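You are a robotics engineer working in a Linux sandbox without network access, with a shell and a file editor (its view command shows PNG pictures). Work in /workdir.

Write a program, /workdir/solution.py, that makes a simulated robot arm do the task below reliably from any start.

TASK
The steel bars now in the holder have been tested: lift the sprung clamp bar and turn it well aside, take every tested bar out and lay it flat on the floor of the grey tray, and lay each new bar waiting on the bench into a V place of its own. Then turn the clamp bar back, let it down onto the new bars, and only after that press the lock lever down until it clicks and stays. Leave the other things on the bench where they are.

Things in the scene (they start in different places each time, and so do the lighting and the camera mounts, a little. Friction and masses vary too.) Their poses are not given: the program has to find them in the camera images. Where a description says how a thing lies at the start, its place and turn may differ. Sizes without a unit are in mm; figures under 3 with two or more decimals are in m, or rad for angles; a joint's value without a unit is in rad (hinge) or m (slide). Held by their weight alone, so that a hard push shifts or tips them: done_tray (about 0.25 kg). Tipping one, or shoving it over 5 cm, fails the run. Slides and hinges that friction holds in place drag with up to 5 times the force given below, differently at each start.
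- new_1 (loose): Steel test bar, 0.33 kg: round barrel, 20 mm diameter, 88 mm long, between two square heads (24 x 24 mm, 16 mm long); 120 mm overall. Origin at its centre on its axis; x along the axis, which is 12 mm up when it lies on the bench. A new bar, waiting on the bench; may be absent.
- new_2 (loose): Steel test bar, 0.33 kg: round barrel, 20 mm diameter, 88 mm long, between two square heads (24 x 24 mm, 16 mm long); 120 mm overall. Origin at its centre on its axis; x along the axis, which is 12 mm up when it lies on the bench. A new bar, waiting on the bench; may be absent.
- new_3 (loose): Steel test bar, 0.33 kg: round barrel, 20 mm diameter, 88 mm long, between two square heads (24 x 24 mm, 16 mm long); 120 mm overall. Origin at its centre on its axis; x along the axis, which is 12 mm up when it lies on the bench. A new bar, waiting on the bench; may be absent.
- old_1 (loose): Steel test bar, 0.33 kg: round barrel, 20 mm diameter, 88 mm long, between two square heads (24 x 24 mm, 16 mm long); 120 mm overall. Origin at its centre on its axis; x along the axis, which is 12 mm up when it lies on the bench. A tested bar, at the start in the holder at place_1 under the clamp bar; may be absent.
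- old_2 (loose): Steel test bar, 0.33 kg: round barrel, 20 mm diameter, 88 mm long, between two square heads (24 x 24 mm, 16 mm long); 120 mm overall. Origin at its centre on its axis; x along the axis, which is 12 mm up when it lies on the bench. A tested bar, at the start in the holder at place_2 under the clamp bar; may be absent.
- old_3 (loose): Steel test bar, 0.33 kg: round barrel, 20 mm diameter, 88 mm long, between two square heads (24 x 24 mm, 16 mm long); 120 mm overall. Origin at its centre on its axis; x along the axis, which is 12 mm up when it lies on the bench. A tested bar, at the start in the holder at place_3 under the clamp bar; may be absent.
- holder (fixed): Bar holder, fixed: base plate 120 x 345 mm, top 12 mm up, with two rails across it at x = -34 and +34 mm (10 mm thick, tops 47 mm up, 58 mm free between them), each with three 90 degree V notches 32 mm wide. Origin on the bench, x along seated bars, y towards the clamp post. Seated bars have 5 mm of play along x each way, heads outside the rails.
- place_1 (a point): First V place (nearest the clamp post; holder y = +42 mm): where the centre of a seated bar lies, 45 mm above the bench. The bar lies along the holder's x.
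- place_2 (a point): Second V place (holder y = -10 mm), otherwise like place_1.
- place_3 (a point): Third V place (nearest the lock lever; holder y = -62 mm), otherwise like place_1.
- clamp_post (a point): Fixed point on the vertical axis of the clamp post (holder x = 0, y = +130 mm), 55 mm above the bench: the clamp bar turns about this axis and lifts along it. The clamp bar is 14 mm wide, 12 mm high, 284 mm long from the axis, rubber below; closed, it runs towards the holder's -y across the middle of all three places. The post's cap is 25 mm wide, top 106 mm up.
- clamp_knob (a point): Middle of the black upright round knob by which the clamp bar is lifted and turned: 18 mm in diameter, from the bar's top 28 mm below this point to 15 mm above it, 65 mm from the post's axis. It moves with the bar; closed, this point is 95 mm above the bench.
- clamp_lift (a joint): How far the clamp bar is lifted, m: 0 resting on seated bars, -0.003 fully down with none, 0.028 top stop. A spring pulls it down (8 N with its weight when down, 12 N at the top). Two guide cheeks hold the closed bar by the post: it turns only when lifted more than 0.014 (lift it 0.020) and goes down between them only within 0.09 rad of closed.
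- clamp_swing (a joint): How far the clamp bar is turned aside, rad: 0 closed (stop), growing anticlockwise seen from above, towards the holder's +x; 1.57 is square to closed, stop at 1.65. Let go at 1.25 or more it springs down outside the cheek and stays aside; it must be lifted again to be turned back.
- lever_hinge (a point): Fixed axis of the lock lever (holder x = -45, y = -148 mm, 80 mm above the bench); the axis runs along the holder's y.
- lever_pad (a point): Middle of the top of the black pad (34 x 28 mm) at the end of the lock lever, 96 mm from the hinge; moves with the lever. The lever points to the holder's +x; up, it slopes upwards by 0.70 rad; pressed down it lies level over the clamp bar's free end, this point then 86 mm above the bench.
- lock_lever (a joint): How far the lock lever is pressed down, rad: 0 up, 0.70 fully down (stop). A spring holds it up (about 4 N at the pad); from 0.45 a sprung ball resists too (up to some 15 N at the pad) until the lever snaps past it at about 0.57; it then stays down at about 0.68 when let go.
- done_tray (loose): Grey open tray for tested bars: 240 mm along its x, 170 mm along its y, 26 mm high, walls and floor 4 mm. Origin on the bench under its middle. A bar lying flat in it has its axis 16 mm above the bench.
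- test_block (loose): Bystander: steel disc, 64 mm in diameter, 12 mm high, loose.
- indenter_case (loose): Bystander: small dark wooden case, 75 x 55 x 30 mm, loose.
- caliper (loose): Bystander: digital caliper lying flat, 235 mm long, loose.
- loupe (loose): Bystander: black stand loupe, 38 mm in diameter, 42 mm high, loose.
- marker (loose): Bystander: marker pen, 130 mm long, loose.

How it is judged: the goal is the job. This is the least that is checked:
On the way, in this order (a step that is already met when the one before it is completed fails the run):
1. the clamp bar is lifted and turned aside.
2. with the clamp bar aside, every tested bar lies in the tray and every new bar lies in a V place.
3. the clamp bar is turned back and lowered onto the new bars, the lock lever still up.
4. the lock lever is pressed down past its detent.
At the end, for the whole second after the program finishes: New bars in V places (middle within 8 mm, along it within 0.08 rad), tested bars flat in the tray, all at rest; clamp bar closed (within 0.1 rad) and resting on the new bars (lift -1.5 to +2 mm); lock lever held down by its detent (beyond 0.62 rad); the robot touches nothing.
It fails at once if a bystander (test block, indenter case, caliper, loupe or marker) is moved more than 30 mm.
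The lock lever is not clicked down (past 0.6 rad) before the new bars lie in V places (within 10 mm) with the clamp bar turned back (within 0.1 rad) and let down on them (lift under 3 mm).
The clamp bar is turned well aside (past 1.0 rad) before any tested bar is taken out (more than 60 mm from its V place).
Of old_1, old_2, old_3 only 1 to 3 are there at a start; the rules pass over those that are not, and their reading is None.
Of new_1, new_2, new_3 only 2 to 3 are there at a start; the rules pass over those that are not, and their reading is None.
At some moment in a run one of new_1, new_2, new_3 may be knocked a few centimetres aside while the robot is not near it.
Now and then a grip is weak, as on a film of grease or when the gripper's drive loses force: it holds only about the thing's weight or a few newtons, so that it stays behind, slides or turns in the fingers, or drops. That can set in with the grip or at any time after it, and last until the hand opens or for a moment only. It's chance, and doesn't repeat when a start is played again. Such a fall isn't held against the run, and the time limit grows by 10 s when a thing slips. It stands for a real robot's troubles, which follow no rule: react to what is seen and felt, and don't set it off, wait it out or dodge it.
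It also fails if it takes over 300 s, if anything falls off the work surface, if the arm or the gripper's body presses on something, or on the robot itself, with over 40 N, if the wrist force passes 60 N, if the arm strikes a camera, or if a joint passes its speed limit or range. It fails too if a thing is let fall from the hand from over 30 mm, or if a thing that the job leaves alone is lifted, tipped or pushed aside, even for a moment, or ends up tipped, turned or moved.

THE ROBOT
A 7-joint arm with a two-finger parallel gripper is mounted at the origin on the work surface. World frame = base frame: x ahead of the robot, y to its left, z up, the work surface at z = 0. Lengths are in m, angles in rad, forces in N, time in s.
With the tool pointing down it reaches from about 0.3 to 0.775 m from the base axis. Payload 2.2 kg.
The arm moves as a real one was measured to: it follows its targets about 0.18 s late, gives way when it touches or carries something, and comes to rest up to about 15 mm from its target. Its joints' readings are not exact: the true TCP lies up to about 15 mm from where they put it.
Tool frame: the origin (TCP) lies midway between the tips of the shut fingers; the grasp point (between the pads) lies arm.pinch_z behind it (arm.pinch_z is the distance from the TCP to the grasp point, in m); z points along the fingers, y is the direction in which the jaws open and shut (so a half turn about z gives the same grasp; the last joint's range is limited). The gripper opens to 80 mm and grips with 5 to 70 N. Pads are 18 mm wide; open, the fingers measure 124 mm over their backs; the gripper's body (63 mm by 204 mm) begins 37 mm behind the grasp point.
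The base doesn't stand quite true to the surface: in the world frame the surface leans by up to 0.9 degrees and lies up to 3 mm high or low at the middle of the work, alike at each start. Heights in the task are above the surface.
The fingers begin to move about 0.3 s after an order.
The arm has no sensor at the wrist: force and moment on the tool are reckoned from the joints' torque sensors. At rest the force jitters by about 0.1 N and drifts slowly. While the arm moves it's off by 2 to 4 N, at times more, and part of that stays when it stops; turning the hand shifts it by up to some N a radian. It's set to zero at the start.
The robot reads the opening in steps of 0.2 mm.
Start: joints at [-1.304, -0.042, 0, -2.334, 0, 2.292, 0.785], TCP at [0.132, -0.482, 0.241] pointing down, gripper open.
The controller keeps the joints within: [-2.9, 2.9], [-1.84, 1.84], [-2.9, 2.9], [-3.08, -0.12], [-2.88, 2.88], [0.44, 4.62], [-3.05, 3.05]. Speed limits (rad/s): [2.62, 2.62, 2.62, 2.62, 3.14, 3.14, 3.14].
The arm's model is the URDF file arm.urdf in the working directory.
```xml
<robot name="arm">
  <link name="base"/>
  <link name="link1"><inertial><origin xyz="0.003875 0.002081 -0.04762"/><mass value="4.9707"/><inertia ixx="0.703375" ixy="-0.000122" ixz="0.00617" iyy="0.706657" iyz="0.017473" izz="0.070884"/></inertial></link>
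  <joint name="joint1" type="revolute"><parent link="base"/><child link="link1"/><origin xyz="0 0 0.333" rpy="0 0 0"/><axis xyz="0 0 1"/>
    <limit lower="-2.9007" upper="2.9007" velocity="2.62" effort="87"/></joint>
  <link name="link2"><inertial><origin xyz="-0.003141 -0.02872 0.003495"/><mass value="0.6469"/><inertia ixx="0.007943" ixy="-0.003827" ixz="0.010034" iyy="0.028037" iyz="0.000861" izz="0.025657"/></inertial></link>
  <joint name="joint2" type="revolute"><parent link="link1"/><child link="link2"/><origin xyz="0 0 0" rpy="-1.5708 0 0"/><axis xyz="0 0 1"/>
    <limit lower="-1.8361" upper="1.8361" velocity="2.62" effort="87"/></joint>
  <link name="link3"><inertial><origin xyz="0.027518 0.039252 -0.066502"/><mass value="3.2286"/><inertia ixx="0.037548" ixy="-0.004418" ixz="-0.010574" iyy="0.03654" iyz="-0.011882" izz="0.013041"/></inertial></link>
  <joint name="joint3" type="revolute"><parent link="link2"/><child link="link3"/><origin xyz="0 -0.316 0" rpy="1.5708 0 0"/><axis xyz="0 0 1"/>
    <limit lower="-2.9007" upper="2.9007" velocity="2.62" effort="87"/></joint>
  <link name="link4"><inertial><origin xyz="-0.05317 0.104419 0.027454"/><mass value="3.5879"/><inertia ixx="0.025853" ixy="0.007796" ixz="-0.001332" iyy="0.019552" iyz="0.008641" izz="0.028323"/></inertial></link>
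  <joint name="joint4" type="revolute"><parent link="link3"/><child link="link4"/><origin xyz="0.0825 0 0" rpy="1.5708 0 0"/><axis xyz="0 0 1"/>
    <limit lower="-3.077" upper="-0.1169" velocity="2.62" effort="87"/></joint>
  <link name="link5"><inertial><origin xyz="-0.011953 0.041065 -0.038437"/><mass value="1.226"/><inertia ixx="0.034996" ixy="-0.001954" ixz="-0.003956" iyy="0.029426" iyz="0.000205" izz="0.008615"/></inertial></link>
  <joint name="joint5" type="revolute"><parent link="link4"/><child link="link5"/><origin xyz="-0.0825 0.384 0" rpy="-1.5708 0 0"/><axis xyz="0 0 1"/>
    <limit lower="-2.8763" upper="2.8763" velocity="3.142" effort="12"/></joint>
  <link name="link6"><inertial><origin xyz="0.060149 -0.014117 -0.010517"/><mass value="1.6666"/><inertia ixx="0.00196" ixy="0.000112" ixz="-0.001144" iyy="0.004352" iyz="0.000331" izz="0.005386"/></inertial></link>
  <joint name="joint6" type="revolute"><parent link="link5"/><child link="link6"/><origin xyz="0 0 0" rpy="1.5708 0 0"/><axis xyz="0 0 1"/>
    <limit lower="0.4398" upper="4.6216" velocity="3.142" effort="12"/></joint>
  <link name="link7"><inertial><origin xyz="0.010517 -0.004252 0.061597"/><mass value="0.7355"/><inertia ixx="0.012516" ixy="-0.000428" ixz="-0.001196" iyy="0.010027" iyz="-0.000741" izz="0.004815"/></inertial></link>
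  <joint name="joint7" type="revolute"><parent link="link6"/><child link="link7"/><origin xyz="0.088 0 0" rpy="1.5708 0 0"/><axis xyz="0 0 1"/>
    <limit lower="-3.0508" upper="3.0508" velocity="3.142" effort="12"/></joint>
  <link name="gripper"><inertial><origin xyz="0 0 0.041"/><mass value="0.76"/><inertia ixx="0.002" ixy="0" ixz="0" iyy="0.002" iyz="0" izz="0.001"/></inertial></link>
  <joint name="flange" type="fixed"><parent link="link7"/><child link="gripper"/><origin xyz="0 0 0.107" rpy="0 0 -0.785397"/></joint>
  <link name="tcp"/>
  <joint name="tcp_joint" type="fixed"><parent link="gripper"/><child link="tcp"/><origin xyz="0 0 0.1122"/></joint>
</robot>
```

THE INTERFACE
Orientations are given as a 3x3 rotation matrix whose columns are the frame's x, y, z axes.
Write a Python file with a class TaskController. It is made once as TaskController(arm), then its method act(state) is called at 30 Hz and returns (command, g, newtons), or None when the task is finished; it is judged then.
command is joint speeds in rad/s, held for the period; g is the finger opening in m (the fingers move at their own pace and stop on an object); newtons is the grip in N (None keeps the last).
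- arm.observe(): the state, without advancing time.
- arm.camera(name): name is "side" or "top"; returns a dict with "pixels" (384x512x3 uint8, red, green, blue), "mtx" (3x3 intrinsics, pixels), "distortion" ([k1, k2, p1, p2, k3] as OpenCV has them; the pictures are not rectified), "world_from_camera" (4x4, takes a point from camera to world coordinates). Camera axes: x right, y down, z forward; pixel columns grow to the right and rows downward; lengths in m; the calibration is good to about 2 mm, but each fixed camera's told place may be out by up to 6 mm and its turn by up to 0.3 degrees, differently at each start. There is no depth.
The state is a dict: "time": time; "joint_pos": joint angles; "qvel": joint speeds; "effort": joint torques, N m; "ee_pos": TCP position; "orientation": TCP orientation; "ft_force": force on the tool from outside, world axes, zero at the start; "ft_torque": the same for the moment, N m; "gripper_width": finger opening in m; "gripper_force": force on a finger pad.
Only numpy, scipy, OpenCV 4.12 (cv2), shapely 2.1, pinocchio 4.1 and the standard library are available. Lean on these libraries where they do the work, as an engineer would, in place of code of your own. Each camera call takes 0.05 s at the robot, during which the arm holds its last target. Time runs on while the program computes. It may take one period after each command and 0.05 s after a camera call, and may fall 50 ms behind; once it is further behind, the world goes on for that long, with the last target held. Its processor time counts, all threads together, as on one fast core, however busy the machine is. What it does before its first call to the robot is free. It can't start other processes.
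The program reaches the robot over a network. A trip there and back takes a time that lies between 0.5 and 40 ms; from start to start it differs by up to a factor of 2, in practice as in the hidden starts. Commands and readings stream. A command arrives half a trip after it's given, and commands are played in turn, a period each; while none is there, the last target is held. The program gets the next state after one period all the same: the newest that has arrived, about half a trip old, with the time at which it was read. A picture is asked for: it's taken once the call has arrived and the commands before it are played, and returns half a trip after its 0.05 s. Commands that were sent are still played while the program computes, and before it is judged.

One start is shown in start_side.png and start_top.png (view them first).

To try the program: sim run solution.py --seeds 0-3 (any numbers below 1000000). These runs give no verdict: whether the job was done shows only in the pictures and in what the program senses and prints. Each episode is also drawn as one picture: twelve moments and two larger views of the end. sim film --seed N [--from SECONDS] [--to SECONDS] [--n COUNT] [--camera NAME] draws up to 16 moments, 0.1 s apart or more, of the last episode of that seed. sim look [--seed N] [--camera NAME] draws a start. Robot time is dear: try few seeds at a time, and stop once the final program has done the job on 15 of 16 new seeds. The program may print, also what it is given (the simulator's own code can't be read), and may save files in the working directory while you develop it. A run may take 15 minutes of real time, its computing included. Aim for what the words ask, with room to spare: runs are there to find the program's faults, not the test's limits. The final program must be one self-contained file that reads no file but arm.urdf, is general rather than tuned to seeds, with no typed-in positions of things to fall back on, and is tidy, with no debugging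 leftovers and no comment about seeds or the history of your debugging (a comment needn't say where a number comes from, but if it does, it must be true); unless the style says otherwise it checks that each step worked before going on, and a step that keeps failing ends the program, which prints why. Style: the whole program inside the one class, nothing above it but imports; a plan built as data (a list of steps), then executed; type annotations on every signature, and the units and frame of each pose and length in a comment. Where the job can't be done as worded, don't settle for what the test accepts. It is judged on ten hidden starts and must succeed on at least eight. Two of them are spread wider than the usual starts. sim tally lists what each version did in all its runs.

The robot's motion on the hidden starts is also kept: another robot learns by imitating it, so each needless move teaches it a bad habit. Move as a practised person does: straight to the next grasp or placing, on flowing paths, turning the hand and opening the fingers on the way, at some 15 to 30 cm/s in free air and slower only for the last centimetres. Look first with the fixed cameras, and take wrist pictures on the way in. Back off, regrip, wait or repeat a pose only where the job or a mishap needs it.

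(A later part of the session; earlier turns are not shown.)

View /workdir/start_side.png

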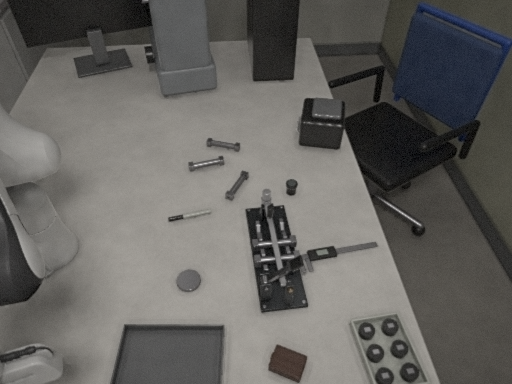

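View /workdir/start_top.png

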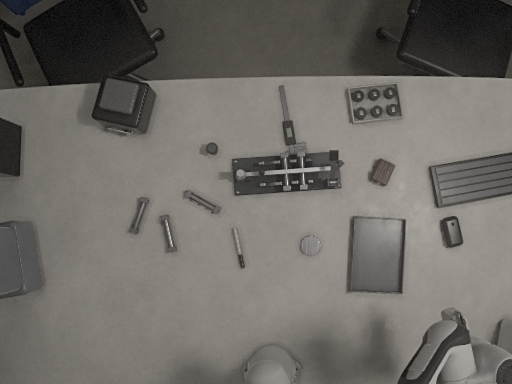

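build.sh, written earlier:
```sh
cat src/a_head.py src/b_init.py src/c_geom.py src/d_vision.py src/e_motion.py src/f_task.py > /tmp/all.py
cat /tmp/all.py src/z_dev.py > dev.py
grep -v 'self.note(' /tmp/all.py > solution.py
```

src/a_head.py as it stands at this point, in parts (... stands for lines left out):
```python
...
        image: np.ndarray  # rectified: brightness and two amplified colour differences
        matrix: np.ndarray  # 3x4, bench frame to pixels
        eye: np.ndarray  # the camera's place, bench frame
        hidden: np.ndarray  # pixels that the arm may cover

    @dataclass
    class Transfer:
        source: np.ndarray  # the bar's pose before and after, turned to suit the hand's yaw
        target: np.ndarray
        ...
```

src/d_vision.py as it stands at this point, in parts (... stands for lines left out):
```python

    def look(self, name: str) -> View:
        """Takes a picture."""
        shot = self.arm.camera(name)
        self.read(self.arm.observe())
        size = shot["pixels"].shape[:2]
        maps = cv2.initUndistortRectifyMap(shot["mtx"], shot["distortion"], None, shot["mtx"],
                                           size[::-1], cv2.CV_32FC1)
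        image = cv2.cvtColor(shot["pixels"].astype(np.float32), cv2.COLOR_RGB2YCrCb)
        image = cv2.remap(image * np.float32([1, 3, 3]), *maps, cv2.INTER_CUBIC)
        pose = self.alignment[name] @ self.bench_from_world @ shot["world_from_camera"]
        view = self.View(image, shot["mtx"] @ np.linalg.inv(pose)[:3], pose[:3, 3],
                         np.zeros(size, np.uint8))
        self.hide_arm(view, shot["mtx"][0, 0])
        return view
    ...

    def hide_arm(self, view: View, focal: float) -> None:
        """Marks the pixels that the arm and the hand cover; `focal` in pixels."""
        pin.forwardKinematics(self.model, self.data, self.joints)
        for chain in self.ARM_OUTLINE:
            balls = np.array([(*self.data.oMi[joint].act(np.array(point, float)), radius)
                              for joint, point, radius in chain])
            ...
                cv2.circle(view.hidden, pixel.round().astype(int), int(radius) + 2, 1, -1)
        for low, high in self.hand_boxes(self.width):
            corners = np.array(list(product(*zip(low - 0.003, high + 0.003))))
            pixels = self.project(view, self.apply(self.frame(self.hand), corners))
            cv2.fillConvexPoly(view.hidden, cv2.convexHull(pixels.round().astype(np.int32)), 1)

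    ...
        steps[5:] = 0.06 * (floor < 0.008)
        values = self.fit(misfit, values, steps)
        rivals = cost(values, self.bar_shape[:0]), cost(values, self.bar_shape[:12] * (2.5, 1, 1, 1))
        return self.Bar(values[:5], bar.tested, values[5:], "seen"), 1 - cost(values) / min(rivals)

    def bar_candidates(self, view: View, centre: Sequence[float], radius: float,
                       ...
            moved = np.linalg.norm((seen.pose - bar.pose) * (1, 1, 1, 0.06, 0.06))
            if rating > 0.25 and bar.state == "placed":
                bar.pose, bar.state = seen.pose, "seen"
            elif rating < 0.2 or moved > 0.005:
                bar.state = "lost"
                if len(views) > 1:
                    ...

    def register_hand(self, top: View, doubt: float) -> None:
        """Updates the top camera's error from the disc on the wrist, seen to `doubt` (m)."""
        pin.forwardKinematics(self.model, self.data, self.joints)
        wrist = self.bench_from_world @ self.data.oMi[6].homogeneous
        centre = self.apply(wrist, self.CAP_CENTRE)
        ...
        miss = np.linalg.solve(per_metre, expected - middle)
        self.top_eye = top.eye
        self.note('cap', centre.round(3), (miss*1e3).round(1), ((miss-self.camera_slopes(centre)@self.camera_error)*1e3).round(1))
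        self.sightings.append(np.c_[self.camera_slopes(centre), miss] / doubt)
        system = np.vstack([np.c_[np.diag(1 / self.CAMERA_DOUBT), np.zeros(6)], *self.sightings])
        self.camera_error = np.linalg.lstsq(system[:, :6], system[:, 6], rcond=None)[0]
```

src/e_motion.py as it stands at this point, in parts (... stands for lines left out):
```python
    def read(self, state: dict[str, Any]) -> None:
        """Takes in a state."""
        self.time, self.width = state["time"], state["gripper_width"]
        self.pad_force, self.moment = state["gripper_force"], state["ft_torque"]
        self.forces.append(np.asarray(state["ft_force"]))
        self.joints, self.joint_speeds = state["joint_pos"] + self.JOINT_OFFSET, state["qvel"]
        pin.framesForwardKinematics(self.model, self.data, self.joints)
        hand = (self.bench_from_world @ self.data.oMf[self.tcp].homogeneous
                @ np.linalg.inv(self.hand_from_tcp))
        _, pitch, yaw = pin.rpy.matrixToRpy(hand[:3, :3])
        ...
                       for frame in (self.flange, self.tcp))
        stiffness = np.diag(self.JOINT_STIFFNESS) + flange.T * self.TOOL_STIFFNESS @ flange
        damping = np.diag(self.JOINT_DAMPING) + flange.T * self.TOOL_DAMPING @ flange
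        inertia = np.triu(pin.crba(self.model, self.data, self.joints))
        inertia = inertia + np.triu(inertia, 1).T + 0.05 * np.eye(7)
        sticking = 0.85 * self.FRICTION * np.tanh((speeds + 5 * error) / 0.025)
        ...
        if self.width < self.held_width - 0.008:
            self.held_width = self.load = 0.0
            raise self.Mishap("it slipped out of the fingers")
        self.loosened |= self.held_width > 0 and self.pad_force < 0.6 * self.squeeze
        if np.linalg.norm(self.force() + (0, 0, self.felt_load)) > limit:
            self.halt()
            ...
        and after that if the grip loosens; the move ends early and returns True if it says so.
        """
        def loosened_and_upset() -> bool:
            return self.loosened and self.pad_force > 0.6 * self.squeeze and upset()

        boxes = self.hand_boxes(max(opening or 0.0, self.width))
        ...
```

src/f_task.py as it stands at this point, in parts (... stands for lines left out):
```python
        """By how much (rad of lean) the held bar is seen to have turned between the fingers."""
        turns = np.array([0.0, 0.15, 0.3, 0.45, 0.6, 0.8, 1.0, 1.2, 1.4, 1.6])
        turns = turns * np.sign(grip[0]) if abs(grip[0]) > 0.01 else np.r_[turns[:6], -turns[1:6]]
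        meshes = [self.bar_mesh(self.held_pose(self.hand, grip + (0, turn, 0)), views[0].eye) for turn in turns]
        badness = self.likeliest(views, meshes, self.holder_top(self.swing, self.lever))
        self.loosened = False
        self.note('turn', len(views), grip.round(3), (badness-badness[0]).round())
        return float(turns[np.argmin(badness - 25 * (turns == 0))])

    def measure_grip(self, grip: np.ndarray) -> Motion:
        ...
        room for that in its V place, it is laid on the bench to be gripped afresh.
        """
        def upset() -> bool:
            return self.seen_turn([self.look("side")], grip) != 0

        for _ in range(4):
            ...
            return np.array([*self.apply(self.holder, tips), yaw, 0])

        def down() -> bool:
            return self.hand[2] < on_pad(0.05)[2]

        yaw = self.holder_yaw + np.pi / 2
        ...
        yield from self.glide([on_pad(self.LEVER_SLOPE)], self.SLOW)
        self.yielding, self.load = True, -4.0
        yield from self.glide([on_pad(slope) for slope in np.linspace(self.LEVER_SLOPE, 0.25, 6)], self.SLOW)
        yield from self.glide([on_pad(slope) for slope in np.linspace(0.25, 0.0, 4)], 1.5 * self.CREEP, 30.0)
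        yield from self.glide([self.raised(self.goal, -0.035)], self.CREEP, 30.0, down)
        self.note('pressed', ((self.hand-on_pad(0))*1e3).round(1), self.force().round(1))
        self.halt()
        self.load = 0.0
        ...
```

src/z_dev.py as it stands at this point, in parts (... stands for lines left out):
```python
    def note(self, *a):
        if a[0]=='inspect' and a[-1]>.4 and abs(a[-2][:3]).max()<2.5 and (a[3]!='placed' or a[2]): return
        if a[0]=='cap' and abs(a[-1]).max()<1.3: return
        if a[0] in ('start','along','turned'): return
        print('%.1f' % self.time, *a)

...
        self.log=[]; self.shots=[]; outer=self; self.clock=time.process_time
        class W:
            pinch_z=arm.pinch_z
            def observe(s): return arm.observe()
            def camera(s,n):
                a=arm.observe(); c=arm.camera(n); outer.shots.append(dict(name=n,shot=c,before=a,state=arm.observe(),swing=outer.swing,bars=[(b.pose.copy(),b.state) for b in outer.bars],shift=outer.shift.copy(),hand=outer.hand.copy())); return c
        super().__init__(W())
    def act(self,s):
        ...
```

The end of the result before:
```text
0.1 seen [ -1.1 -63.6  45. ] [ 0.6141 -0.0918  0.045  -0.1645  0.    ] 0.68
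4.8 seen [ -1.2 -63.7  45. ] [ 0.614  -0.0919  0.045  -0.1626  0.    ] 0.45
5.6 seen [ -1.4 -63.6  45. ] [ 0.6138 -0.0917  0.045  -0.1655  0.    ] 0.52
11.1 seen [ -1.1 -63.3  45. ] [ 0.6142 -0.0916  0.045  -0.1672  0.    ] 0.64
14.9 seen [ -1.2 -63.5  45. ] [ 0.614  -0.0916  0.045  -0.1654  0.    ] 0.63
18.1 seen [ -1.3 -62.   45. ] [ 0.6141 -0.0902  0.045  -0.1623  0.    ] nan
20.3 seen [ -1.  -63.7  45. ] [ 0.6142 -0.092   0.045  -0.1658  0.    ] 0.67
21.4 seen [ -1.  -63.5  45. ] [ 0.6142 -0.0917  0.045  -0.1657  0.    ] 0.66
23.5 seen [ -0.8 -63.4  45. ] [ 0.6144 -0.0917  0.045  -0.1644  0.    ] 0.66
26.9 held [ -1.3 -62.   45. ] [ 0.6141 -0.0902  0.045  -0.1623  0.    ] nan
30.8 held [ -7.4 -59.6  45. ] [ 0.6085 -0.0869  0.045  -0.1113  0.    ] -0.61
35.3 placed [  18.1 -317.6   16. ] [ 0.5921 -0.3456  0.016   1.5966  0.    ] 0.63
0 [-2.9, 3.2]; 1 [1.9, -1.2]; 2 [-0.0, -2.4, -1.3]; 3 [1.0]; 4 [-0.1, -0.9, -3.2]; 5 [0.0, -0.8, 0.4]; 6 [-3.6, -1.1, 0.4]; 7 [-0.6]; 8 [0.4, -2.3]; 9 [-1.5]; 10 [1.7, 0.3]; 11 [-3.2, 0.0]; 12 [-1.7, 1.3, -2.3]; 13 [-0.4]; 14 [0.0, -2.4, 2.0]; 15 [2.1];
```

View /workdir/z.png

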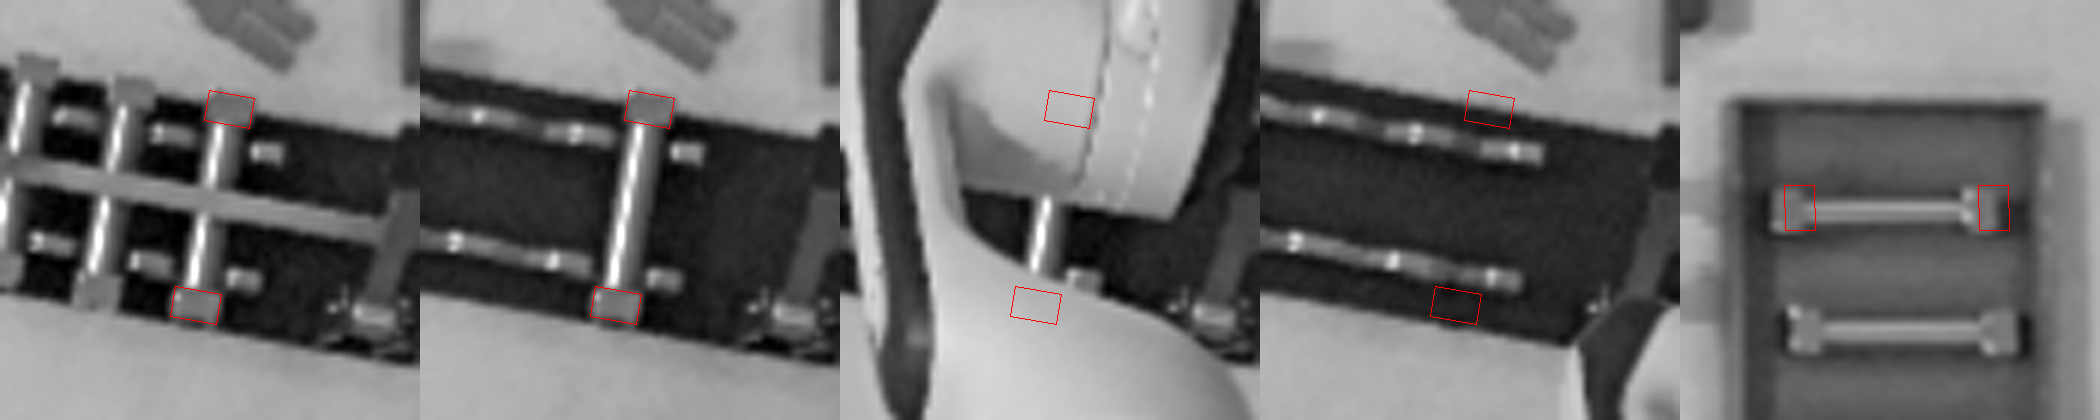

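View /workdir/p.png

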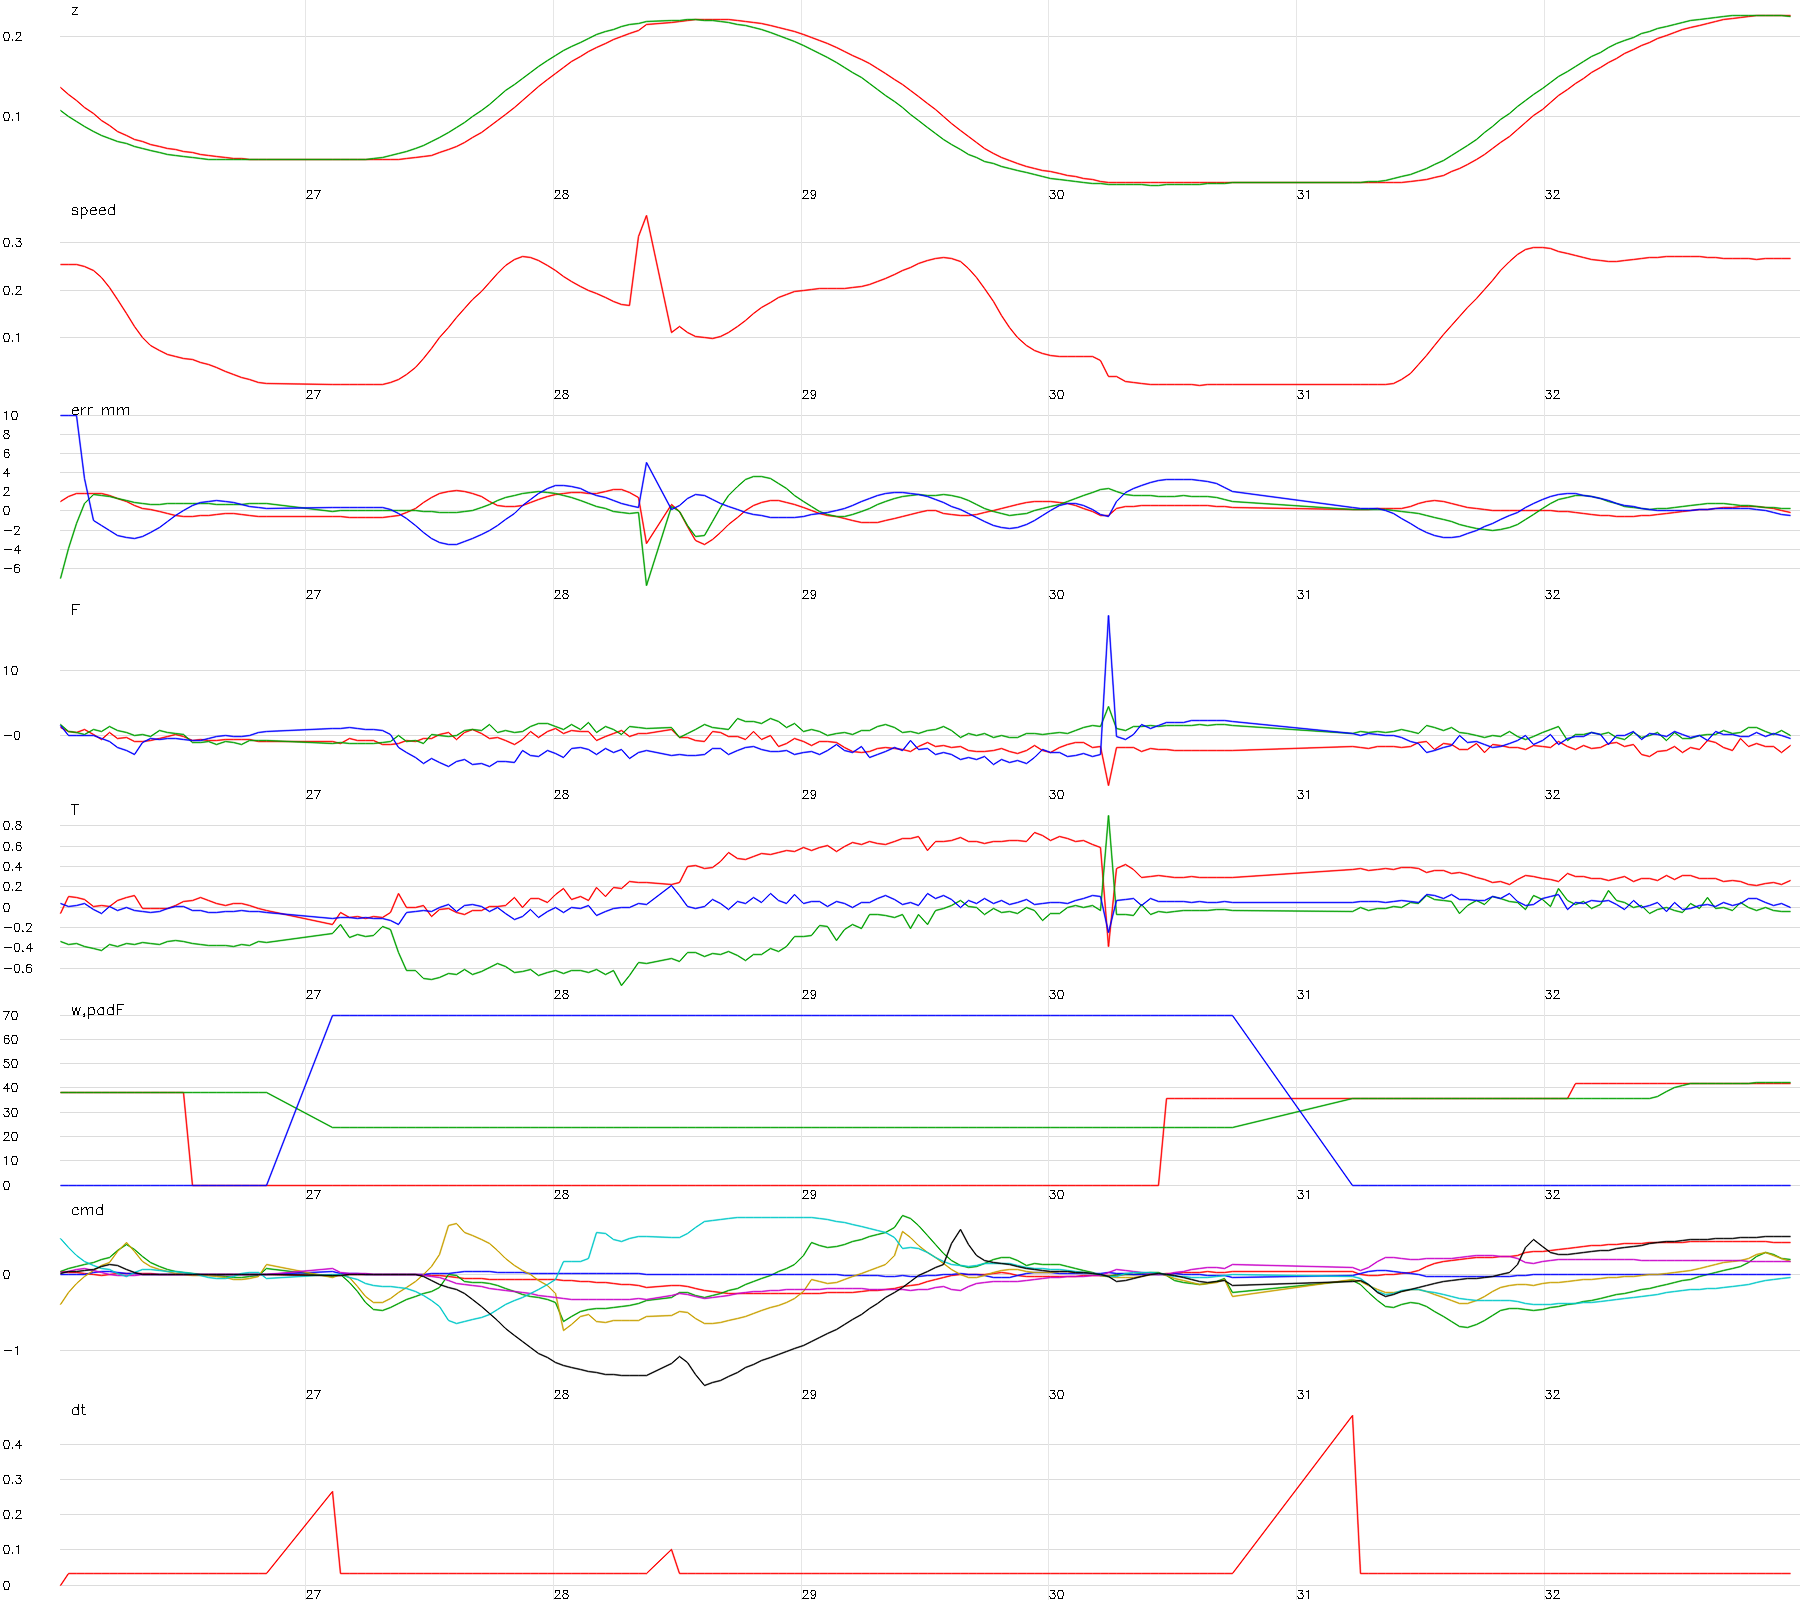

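```bash
cd /workdir; python - <<'E'
def sub(f,*prs):
    s=open('src/'+f).read()
    for a,b in prs:
        assert a in s,a
        s=s.replace(a,b)
    open('src/'+f,'w').write(s)
sub('a_head.py',("        hidden: np.ndarray  # pixels that the arm may cover\n","        hidden: np.ndarray  # pixels that the arm may cover\n        joints: np.ndarray  # rad, when the picture was taken\n        hand: np.ndarray  # the hand's pose then\n"))
sub('d_vision.py',('''        shot = self.arm.camera(name)
        self.read(self.arm.observe())
''','''        self.read(self.arm.observe())
        time, joints, hand = self.time, self.joints, self.hand
        shot = self.arm.camera(name)
        self.read(self.arm.observe())
        share = np.clip(1 - 0.05 / max(self.time - time, 0.05), 0, 1)  # it opens the call's 0.05 s
'''),("np.zeros(size, np.uint8))","np.zeros(size, np.uint8), joints + share * (self.joints - joints),\n                         hand + share * (self.hand - hand))"),
('''        pin.forwardKinematics(self.model, self.data, self.joints)
        for chain''','''        pin.forwardKinematics(self.model, self.data, view.joints)
        for chain'''),("self.frame(self.hand), corners","self.frame(view.hand), corners"),
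('''self.data, self.joints)
        wrist''','''self.data, top.joints)
        wrist'''),
("moved > 0.005","moved > (0.005 if len(views) > 1 else 0.012)"),
('''        return self.Bar(values[:5], bar.tested, values[5:], "seen"), 1 - cost(values) / min(rivals)''',
'''        rating = 1 - cost(values) / min(rivals)
        if len(views) > 1 and floor < 0.008 and len(comparers[0](under[:0])) > 1500:
            comparers = comparers[:1]  # the top camera has the last word: the hand is matched to it
            values = self.fit(misfit, values, steps, 3)
        return self.Bar(values[:5], bar.tested, values[5:], "seen"), rating'''),
("        self.sightings.append(","        doubt += 0.004 * abs(top.hand[4])  # the disc is domed and hides its rim when it leans\n        self.sightings.append("))
sub('e_motion.py',("self.pad_force < 0.6 *","self.pad_force < 0.85 *"),("self.pad_force > 0.6 *","self.pad_force > 0.85 *"),(", self.moment =",","),('self.pad_force, state["gripper_force"], state["ft_torque"]','self.pad_force = state["gripper_force"]'))
sub('f_task.py',("self.held_pose(self.hand, grip + (0, turn, 0))","self.held_pose(views[0].hand, grip + (0, turn, 0))"),
("badness - 25 *","badness - 60 *"),
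('''            return self.seen_turn([self.look("side")], grip) != 0''','''            return (self.loosened or abs(grip[0]) > 0.01) and self.seen_turn([self.look("side")], grip) != 0'''),
('''on_pad(0.05)[2]''','on_pad(0.06)[2]'),
('''        yield from self.glide([on_pad(slope) for slope in np.linspace(0.25, 0.0, 4)], 1.5 * self.CREEP, 30.0)
        yield from self.glide([self.raised(self.goal, -0.035)], self.CREEP, 30.0, down)
''','''        yield from self.glide([on_pad(0.12), on_pad(0.0), self.raised(on_pad(0.0), -0.035)], self.CREEP, 30.0, down)
'''))
s=open('src/z_dev.py').read()
s=s.replace("        if a[0] in ('start'","        if a[0]=='turn' and a[-1].min()>-20: return\n        if a[0] in ('STEP','lever','start'").replace("a=arm.observe(); c=","a=outer.last; c=").replace("def observe(s): return arm.observe()","def observe(s):\n                outer.last=arm.observe(); return outer.last")
open('src/z_dev.py','w').write(s)
E
sh build.sh; sim run dev.py --seeds 4-9 | cut -c1-170
```

```text
seed 4: ran (59.43 s, 2.78 s of it while the program computed)
  peaks (forces smoothed over 0.04 s; joint_speed as a share of its limit): {'wrist_N': 26.42, 'joint_speed': 0.48}
  printed:
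    4.8 cap [0.458 0.215 0.41 ] [ 1.8 -0.3] [ 1.8 -0.3]
    5.9 knob [ 2.5  1.  -0.6 -4.2  1.8] 0.017113 [ 2.1  3.1 -1.3]
    8.7 down 1.515 [ 0.2  0.5  0.2 -3.3 -2. ] [ 1.8 -1.5  0.8]
    8.9 transfer [0.458 0.192 0.045 0.051 0.   ] [ 0.346 -0.239  0.016  1.466  0.   ] -0.055 0.0 4.7
    11.3 grip [ 0.8 -0.2  0.1 -2.1  0.4] 23.4 69.86649513244629
    12.7 turn 1 [-0.054  0.     0.002] [  0. -38.  25.  93. 100. 110.  94.  84.  81.  92.]
    14.9 lower False [-0.6 -1.6  3.9 -0.5  1.7] [3.9 0.8 5.9] -3.7
    15.2 cap [ 0.342 -0.294  0.304] [ 4.  -1.8] [ 1.9 -1.6]
    15.3 transfer [0.46  0.14  0.045 0.051 0.   ] [ 0.284 -0.233  0.016  1.466  0.   ] 0.0 0.0 2.0
    19.0 inspect 2 True placed [ 0.346 -0.239  0.016  1.466  0.   ] [-3.8  5.   0.  -0.3  0. ] 0.82
    19.2 grip [-0.7 -0.1  0.9  0.3  0.6] 18.8 69.99839454889297
    23.1 lower False [-0.7 -0.5 -0.  -0.9 -0.3] [4.4 2.6 2.4] -2.8
    23.4 transfer [0.461 0.088 0.045 0.051 0.   ] [ 0.408 -0.246  0.016  1.466  0.   ] 0.056 0.25 6.4
    27.1 inspect 2 True placed [ 0.284 -0.233  0.016  1.466  0.   ] [-1.6  5.   0.  -3.4  0. ] 0.78
    27.2 grip [-0.5  0.1  0.5  0.6 -0.7] 23.5 69.93990540504456
    30.6 lower False [ 0.6 -0.5  0.3 -1.8  3.7] [ 5.3  3.6 -0.5] -2.8
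    31.0 transfer [0.62  0.36  0.012 1.462 0.   ] [0.461 0.14  0.045 0.051 0.   ] 0.0 0.0 1.1
    35.2 inspect 2 True placed [ 0.408 -0.246  0.016  1.466  0.   ] [-1.5  3.7  0.  -9.   0. ] 0.82
    35.5 grip [-0.5 -0.7 -1.7  4.4  1.1] 18.8 69.99993190169334
    35.57 WEAK 27
    At 35.9 s, trying to seat a new bar: it slipped out of the fingers.
    35.90 weak ends 0
    36.6 stayed 0.685729382252894 [ 0.  -2.   0.   3.8  0. ]
    36.6 transfer [0.62  0.36  0.012 1.462 0.   ] [0.461 0.14  0.045 0.051 0.   ] 0.0 0.0 1.2
    38.7 grip [ 0.2 -0.8 -1.1 -5.   0.7] 18.8 69.98646274209023
    41.5 lower False [ 0.7 -0.5 -0.5 -2.   0.5] [ 3.  -1.3 -0.1] -3.0
    41.9 transfer [0.436 0.387 0.012 0.406 0.   ] [0.464 0.088 0.045 0.051 0.   ] 0.056 0.25 4.1
    44.8 inspect 2 False placed [0.461 0.14  0.045 0.051 0.   ] [  0.7  -1.4   2.2   1.  -11.3] 0.5
    45.1 grip [-0.1  0.5 -1.  -1.5 -2. ] 23.5 69.97691988945007
    48.1 lower False [-0.2 -0.2 -0.5 -1.3  0.3] [3.4 0.5 1.7] -2.6
    50.7 inspect 2 False placed [0.464 0.088 0.045 0.051 0.   ] [ -1.6  -0.9   1.3  -6.8 -13.7] 0.59
    51.0 knob [-1.  -0.2  1.   1.8  2.3] 0.017113 [ 2.8 -0.3 -1.1]
    53.8 down 0.025 [ 1.9  2.4 -0.4 -0.2  3.4] [ 3.6  3.6 -2.2]
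    57.0 pressed [-0.9 -1.5  5.1  1.9 -1.8] [2.7 1.  2.7]
    Done: the new bars are clamped and locked, the tested ones lie in the tray.
    run_96971
seed 5: ran (56.23 s, 2.96 s of it while the program computed)
  peaks (forces smoothed over 0.04 s; joint_speed as a share of its limit): {'wrist_N': 25.77, 'joint_speed': 0.57}
  printed:
    6.2 knob [ 2.1  0.9 -1.6 -3.6  1.3] 0.017113 [ 7.7 -0.8 -5.5]
    8.9 down 1.499 [ 0.2 -0.5  0.2 -4.7 -1.2] [-3.2 -3.2  1.2]
    9.1 transfer [0.547 0.024 0.045 0.074 0.   ] [ 0.354 -0.428  0.016  1.529  0.   ] -0.055 0.0 4.7
    11.5 grip [ 0.7 -1.   0.6  2.1 -0.2] 23.4 69.9576473236084
    15.1 lower False [-0.7  0.4  1.1 -2.5  0.5] [-0.5 -3.1  3.8] -3.3
    15.4 cap [ 0.351 -0.483  0.303] [ 2.2 -3.3] [ 2.2 -2.1]
    15.4 transfer [ 0.55  -0.027  0.045  0.074  0.   ] [ 0.292 -0.425  0.016  1.529  0.   ] 0.0 0.0 2.0
    19.3 inspect 2 True placed [ 0.354 -0.428  0.016  1.529  0.   ] [-2.2  7.9  0.   8.8  0. ] 0.7
    19.5 grip [-0.9 -0.8  0.7 -0.1  0.9] 18.8 69.99221161007881
    23.0 lower False [-0.8 -0.1  1.2 -1.6  1. ] [ 0.6 -2.3  2.6] -2.5
    23.4 transfer [ 0.555 -0.079  0.045  0.074  0.   ] [ 0.416 -0.431  0.016  1.529  0.   ] 0.056 0.25 5.2
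    27.2 inspect 2 True placed [ 0.292 -0.425  0.016  1.529  0.   ] [-2.3  4.8  0.  -6.3  0. ] 0.71
    27.4 grip [-0.6 -0.4  0.5  0.5  0.5] 23.5 69.99886751174927
    30.9 lower False [ 0.1  0.   0.7 -2.   3.2] [ 0.6 -1.8  1.6] -2.7
    31.2 transfer [0.496 0.239 0.012 2.264 0.   ] [ 0.551 -0.027  0.045  3.216 -0.   ] 0.0 0.0 1.2
    35.5 inspect 2 True placed [ 0.416 -0.431  0.016  1.529  0.   ] [-1.5  4.3  0.   3.   0. ] 0.83
    35.7 grip [-0.5  0.4 -0.7  2.8  0. ] 18.8 69.97572541236877
    38.5 lower False [-1.2 -0.9  0.  -1.6 -2. ] [ 0.8 -2.3  1. ] -2.8
    38.9 transfer [0.418 0.189 0.012 1.487 0.   ] [ 0.547  0.024  0.045  3.216 -0.   ] 0.055 0.0 5.5
    41.1 inspect 1 False seen [0.418 0.189 0.012 1.487 0.   ] [-0.4  2.5  0.  -7.1  0. ] 0.75
    42.1 inspect 2 False placed [ 0.551 -0.027  0.045  3.216 -0.   ] [ -3.2  -0.2  -0.   -1.  -11.1] 0.48
    42.3 grip [ 0.1 -0.2  0.2 -1.  -0.6] 23.5 69.99165773391724
    43.5 turn 1 [ 0.055 -0.001  0.002] [  0. -35. 237. 360. 498. 619. 687. 722. 741. 772.]
    45.2 lower False [-0.3 -0.9 -0.  -4.5  1.1] [ 1.4 -2.2  2. ] -2.7
    47.6 inspect 2 False placed [ 0.547  0.024  0.045  3.216 -0.   ] [ -4.   -0.4   0.7   3.3 -31.4] 0.35
    47.9 knob [-0.4 -0.3  0.9  1.9 -1.7] 0.017113 [ 2.9 -1.   0.5]
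    50.7 down 0.041 [ 2.5  2.8 -0.2 -3.3 -1.9] [ 4.  -1.9 -1.8]
    53.8 pressed [-0.7 -0.7  4.7  4.3  3.2] [ 2.6 -4.4  4.4]
    Done: the new bars are clamped and locked, the tested ones lie in the tray.
    run_18673
seed 6: ran (60.43 s, 3.21 s of it while the program computed)
  peaks (forces smoothed over 0.04 s; joint_speed as a share of its limit): {'wrist_N': 26.5, 'joint_speed': 0.45}
  printed:
    4.6 cap [0.579 0.061 0.411] [1.6 0.6] [1.6 0.6]
    5.7 knob [ 2.2 -0.1 -1.  -2.4  1.8] 0.017113 [2.7 0.2 1.9]
    8.5 down 1.508 [  2.9   0.5   0.4 -10.1  -8.8] [ 0.3  0.7 -2.7]
    8.7 transfer [0.576 0.038 0.045 0.058 0.   ] [ 0.521 -0.314  0.016  1.613  0.   ] -0.055 0.0 4.8
    11.1 grip [ 0.7  1.   0.4 -1.9 -0.1] 23.4 69.99866366386414
    14.6 lower False [-0.8 -0.3  0.9 -2.6  1.3] [-3.7 -2.8  2.7] -2.2
    14.9 cap [ 0.524 -0.367  0.302] [0.  2.7] [-1.4  1.7]
    15.0 transfer [ 0.581 -0.013  0.045  0.058  0.   ] [ 0.459 -0.317  0.016  1.613  0.   ] 0.0 0.0 2.2
    18.4 inspect 2 True placed [ 0.521 -0.314  0.016  1.613  0.   ] [-1.4  2.6  0.   0.3  0. ] 0.82
    18.6 grip [-1.   0.4  0.9  0.4  0.5] 18.8 69.99339982867241
    21.7 lower False [-1.  -0.2  0.5 -1.8  0.6] [-4.7 -3.2  2.6] -3.2
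    22.1 inspect 2 False seen [0.393 0.389 0.012 1.147 0.   ] [10.  19.5  0.   2.   0. ] 0.38
    22.1 search [0.415 0.423 0.012 1.178 0.   ] [0.402 0.427 0.012 1.16  0.   ] 0.52
    22.1 transfer [ 0.586 -0.065  0.045  0.058  0.   ] [ 0.583 -0.312  0.016 -1.528 -0.   ] 0.056 0.25 5.3
    25.7 inspect 2 True placed [ 0.459 -0.317  0.016  1.613  0.   ] [-1.5  4.6  0.   5.   0. ] 0.77
    25.7 inspect 2 False seen [0.402 0.427 0.012 1.16  0.   ] [  8.   14.9   0.  -12.3   0. ] 0.38
    25.7 search [0.402 0.448 0.012 1.178 0.   ] [0.406 0.449 0.012 1.148 0.   ] 0.7
    26.2 grip [-0.7  0.4  0.5  4.4  0.8] 23.5 69.96728539466858
    29.6 lower False [-0.8 -0.9  0.8 -1.7 -1.5] [-0.5  0.   1.9] -3.1
    30.0 transfer [ 0.535  0.242  0.012 -0.237 -0.   ] [ 0.582 -0.013  0.045  0.058  0.   ] 0.0 0.0 1.0
    34.4 inspect 2 True placed [ 0.583 -0.312  0.016 -1.528 -0.   ] [-0.7 -3.4  0.  -7.7  0. ] 0.73
    34.7 grip [-0.9  0.7 -0.4  0.3  3.4] 18.8 69.97047498822212
    34.76 WEAK 29
    At 35.1 s, trying to seat a new bar: it slipped out of the fingers.
    35.06 weak ends 0
    35.8 stayed 0.7129198476091602 [ 1.7 -2.2  0.  -9.4  0. ]
    35.8 transfer [ 0.535  0.242  0.012 -0.237 -0.   ] [ 0.582 -0.013  0.045  0.058  0.   ] 0.0 0.0 0.2
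    37.5 grip [-0.6 -0.2  0.1  1.8  1.8] 18.8 69.9996842443943
    40.0 lower False [-0.8  0.1  0.1 -1.7  0.2] [-4.1 -1.5  1.3] -2.2
    40.4 transfer [0.406 0.449 0.012 1.148 0.   ] [0.579 0.038 0.045 0.058 0.   ] -0.055 0.0 4.6
    42.8 inspect 1 False seen [0.406 0.449 0.012 1.148 0.   ] [0. 0. 0. 0. 0.] nan
    43.8 inspect 2 False placed [ 0.582 -0.013  0.045  0.058  0.   ] [-0.7  0.1  0.9 -2.3  6.4] 0.39
    44.1 grip [-0.7 -0.  -0.3  1.1  0.3] 23.4 69.99883890151978
    44.62 WEAK 40
    44.66 weak ends 70
    47.2 lower False [  1.4  -1.2   5.2   2.3 -11. ] [-5.7 -3.1  4.2] -2.6
    47.8 turn 2 [-0.055  0.     0.002] [  0. -33. 177. 392. 449. 586. 515. 502. 472. 508.]
    47.8 measured [-0.054 -0.036  0.006]
    49.3 lower False [ 1.  -1.1  0.4  2.4 -4.3] [-4.6 -2.7  0.6] -3.8
    51.7 inspect 2 False placed [0.579 0.038 0.045 0.058 0.   ] [ 0.7 -1.5  2.2 -9.2 -8.4] 0.59
    52.0 knob [-0.2 -0.4  1.   4.5 -0.3] 0.017113 [-4.  -0.1  0.3]
    54.8 down 0.036 [ 2.1  3.6 -0.2  7.   2. ] [ 3.8  0.9 -1.4]
    58.0 pressed [-0.5 -1.   2.9  5.1 -3.6] [ 1.4 -1.3  2.8]
    Done: the new bars are clamped and locked, the tested ones lie in the tray.
    run_22560
seed 7: ran (48.27 s, 2.26 s of it while the program computed)
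  peaks (forces smoothed over 0.04 s; joint_speed as a share of its limit): {'wrist_N': 25.49, 'joint_speed': 0.74}
  printed:
    4.1 cap [ 0.451 -0.008  0.41 ] [0.7 1.7] [0.7 1.7]
    5.2 knob [ 1.1 -0.6 -0.5 -1.1  1.2] 0.017113 [ 3.2 -1.2 -4.9]
    8.0 down 1.484 [ 1.1 -1.   0.2 -8.5 -2.4] [-3.3 -0.6  2. ]
    8.3 transfer [ 0.446 -0.083  0.045 -0.045  0.   ] [ 0.365 -0.373  0.016  1.397  0.   ] 0.0 0.0 1.2
    10.6 grip [ 0.4 -1.5  0.4 -3.1  0.4] 18.8 70.0087483227253
    13.7 lower False [-0.6 -0.   1.  -2.3  1.6] [-3.4 -0.5  3. ] -2.6
    14.1 transfer [0.355 0.338 0.012 2.947 0.   ] [ 0.447 -0.083  0.045  3.096 -0.   ] 0.0 0.0 1.1
    18.9 inspect 2 True placed [ 0.365 -0.373  0.016  1.397  0.   ] [-1.3  3.   0.   4.3  0. ] 0.7
    19.1 grip [-1.2  0.5 -0.9  0.7 -3. ] 18.8 69.99969094991684
    22.2 lower False [-1.  -1.4 -0.1 -4.4 -0.1] [-1.4 -2.3  0.7] -2.8
    22.6 transfer [0.546 0.434 0.012 2.523 0.   ] [ 0.445 -0.134  0.045  3.096 -0.   ] -0.056 -0.25 4.4
    26.2 inspect 2 False placed [ 0.447 -0.083  0.045  3.096 -0.   ] [ 0.1 -0.7  2.1 -4.1 12.6] 0.4
    26.5 grip [-0.9  0.5 -0.8  1.   3. ] 23.5 69.95708362665027
    30.2 lower False [-0.7 -1.5 -0.7  1.9 -2.2] [-1.8 -2.4  2.1] -3.5
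    30.6 transfer [ 0.652  0.294  0.012  3.819 -0.   ] [ 0.449 -0.031  0.045  3.096 -0.   ] 0.056 0.25 4.4
    32.9 inspect 1 False seen [0.652 0.294 0.012 0.678 0.   ] [0. 0. 0. 0. 0.] nan
    34.0 inspect 2 False placed [ 0.445 -0.134  0.045  3.096 -0.   ] [ 0.  -0.4  1.1 -3.4  4. ] 0.42
    34.2 grip [-0.9 -0.3 -0.9 -1.6 -3.3] 23.4 69.97413754463196
    37.2 lower False [ 0.2 -0.9  0.2 -5.1  0.6] [-0.8 -4.5 -0. ] -1.8
    39.7 inspect 2 False placed [ 0.449 -0.031  0.045  3.096 -0.   ] [  1.   -1.6   2.4 -18.9  43.8] 0.45
    40.0 knob [-0.3 -0.2  1.6  4.1  0.7] 0.017113 [-1.7 -2.4  0.7]
    42.8 down 0.023 [ 1.7  0.9 -0.2 -2.3  1.2] [-2.9 -0.6 -0.5]
    45.9 pressed [-0.5 -1.3  4.8  5.3  5. ] [-1.  -2.6  3.5]
    Done: the new bars are clamped and locked, the tested ones lie in the tray.
    run_77153
seed 8: ran (50.14 s, 2.3 s of it while the program computed)
  peaks (forces smoothed over 0.04 s; joint_speed as a share of its limit): {'wrist_N': 26.33, 'joint_speed': 0.51}
  printed:
    4.7 cap [0.608 0.094 0.41 ] [-1.7  2.6] [-1.7  2.6]
    5.8 knob [ 2.2 -1.  -1.9 -0.3  2.5] 0.017113 [ 4.3  0.3 -5.5]
    8.5 down 1.497 [ 1.5 -0.4  0.4 -5.4 -6.4] [ 4.9  0.1 -2. ]
    8.8 transfer [ 0.603  0.071  0.045 -0.176  0.   ] [ 0.456 -0.359  0.016 -1.507 -0.   ] -0.055 0.0 3.8
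    11.1 grip [ 0.5 -0.6  0.4 -0.2 -0.5] 23.4 69.85983291640878
    11.33 WEAK 32
    11.57 weak ends 70
    12.5 turn 1 [-0.054 -0.001  0.002] [   0. -422. -476. -104.  455.  762.  788.  786.  679.  604.]
    13.1 turn 2 [-0.054 -0.001  0.002] [   0. -472. -755. -311.  139.  477.  505.  565.  420.  388.]
    13.1 measured [-0.056 -0.217  0.006]
    15.3 lower False [-0.7 -0.  -1.4  1.3 -1.1] [-0.5  0.9  1.2] -2.2
    15.7 transfer [ 0.583 -0.031  0.045 -0.176  0.   ] [ 0.394 -0.363  0.016 -1.507 -0.   ] 0.056 0.25 6.0
    19.0 inspect 2 True placed [ 0.456 -0.359  0.016 -1.507 -0.   ] [-3.6 -3.2  0.  -8.9  0. ] 0.75
    19.0 inspect 2 False seen [0.455 0.426 0.012 1.783 0.   ] [ -1.9  12.5   0.  129.6   0. ] 0.11
    19.0 search [0.46  0.493 0.012 1.571 0.   ] [0.461 0.495 0.012 1.74  0.   ] 0.64
    19.4 grip [-0.8 -0.2  0.5 -4.   0.1] 23.5 70.00008344650269
    23.1 lower False [-0.1 -0.7  0.8  0.5 -2.3] [-1.3  0.2  1.9] -4.0
    23.4 cap [ 0.402 -0.485  0.294] [1.  2.8] [1.8 0.1]
    23.5 transfer [ 0.5    0.298  0.012 -0.084 -0.   ] [ 0.594  0.02   0.045 -0.176  0.   ] 0.0 0.0 0.9
    28.4 grip [-1.1  0.9 -0.4  2.6  3. ] 18.8 69.99993905425072
    31.1 lower False [-1.1 -0.5 -0.1 -1.1  0.6] [ 2.9 -0.5 -0.1] -2.5
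    31.5 transfer [0.461 0.495 0.012 1.74  0.   ] [ 0.603  0.071  0.045  2.966 -0.   ] 0.055 0.0 5.2
    34.4 inspect 1 False seen [0.461 0.495 0.012 1.74  0.   ] [ 3.3 -3.7  0.  14.7  0. ] 0.72
    35.4 inspect 2 False placed [ 0.594  0.02   0.045 -0.176  0.   ] [ 0.6 -1.1 -1.3 -0.1 -9.7] 0.39
    35.6 grip [-1.1 -0.1 -0.4 -1.2 -0.4] 23.5 69.5416438607117
    39.1 lower False [-0.1 -2.7  0.5 -4.9  1.5] [-0.5  5.5  1.8] -3.5
    41.5 inspect 2 False placed [ 0.603  0.071  0.045  2.966 -0.   ] [ -3.6  -0.4  -1.4  10.3 -11. ] 0.58
    41.8 knob [-0.6 -0.5  1.   4.  -0.6] 0.017113 [ 1.   6.5 -1.1]
    44.6 down 0.036 [ 3.   2.3 -0.3  0.6 -5.9] [ 9.4  6.9 -2.7]
    47.8 pressed [-0.6 -0.6  3.1 -2.5  0.8] [6.2 4.9 2.3]
    Done: the new bars are clamped and locked, the tested ones lie in the tray.
    run_42307
seed 9: ran (47.83 s, 2.46 s of it while the program computed)
  peaks (forces smoothed over 0.04 s; joint_speed as a share of its limit): {'wrist_N': 25.71, 'joint_speed': 0.42}
  printed:
    4.4 cap [0.596 0.008 0.411] [-7.2 -2.8] [-7.2 -2.8]
    5.6 knob [ 2.5  1.5 -0.9 -5.1  0.2] 0.017113 [ 5.2  0.  -4.8]
    8.3 down 1.498 [ 0.7 -0.7  0.5 -4.4 -2.6] [-3.2  0.3 -1.1]
    8.5 transfer [ 0.611 -0.118  0.045  0.135  0.   ] [ 0.392 -0.269  0.016  1.498  0.   ] 0.056 0.25 5.0
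    11.1 grip [-0.5 -0.4  0.6 -3.5 -0.4] 23.5 70.00041604042053
    14.0 lower False [ 0.6 -0.9 -0.2  1.2  4.1] [-2.9  0.4 -1.9] -3.4
    14.4 transfer [0.573 0.246 0.012 2.512 0.   ] [ 0.605 -0.066  0.045  3.277 -0.   ] 0.0 0.0 1.2
    18.1 inspect 2 True placed [ 0.392 -0.269  0.016  1.498  0.   ] [-0.5  3.7  0.  10.7  0. ] 0.65
    18.4 grip [-0.5  0.2 -0.5  4.5 -0.5] 18.8 69.9942335486412
    21.2 lower False [-1.  -1.   0.  -3.4 -1.7] [-3.7 -1.5 -0.2] -4.0
    21.6 transfer [0.404 0.328 0.012 2.515 0.   ] [ 0.612 -0.118  0.045  3.277 -0.   ] -0.056 -0.25 4.7
    23.9 inspect 1 False seen [0.404 0.328 0.012 2.515 0.   ] [ 1.   2.5  0.  -5.8  0. ] 0.82
    25.0 inspect 2 False placed [ 0.605 -0.066  0.045  3.277 -0.   ] [ -2.9  -0.9   1.2  -2.1 -12.2] 0.68
    25.2 grip [-0.9  0.8 -0.4 -0.8  0.2] 23.5 69.98317122459412
    28.7 lower False [-0.9 -0.9  0.1  1.9 -1.2] [-3.  -1.1  1.4] -3.3
    29.1 transfer [0.563 0.414 0.012 2.146 0.   ] [ 0.598 -0.015  0.045  3.277 -0.   ] 0.055 0.0 4.5
    33.1 inspect 2 False placed [ 0.612 -0.118  0.045  3.277 -0.   ] [-3.4 -0.8  0.9 -2.5 -7.8] 0.55
    33.3 grip [-0.9  0.1 -0.4  0.9 -2. ] 23.5 69.81047378932234
    36.8 lower False [-0.  -2.3  0.3 -5.6  2. ] [-4.  -2.   0.7] -4.1
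    39.2 inspect 2 False placed [ 0.598 -0.015  0.045  3.277 -0.   ] [ -4.3  -1.2   1.3  -8.  -20.3] 0.37
    39.5 knob [-0.1 -0.1  1.4  3.7 -1.2] 0.017113 [-2.  -1.  -0.5]
    42.3 down 0.055 [ 3.   3.5 -0.2 -1.8 -0.4] [-0.8  3.2 -3. ]
    45.5 pressed [-0.3 -0.7  2.6  5.4  4.1] [-1.  -0.1  2.6]
    Done: the new bars are clamped and locked, the tested ones lie in the tray.
    run_20065
seed 4 drawn, picture: /workdir/pics/film_47_4.png
seed 5 drawn, picture: /workdir/pics/film_47_5.png
seed 6 drawn, picture: /workdir/pics/film_47_6.png
seed 7 drawn, picture: /workdir/pics/film_47_7.png
seed 8 drawn, picture: /workdir/pics/film_47_8.png
seed 9 drawn, picture: /workdir/pics/film_47_9.png
6 run
```

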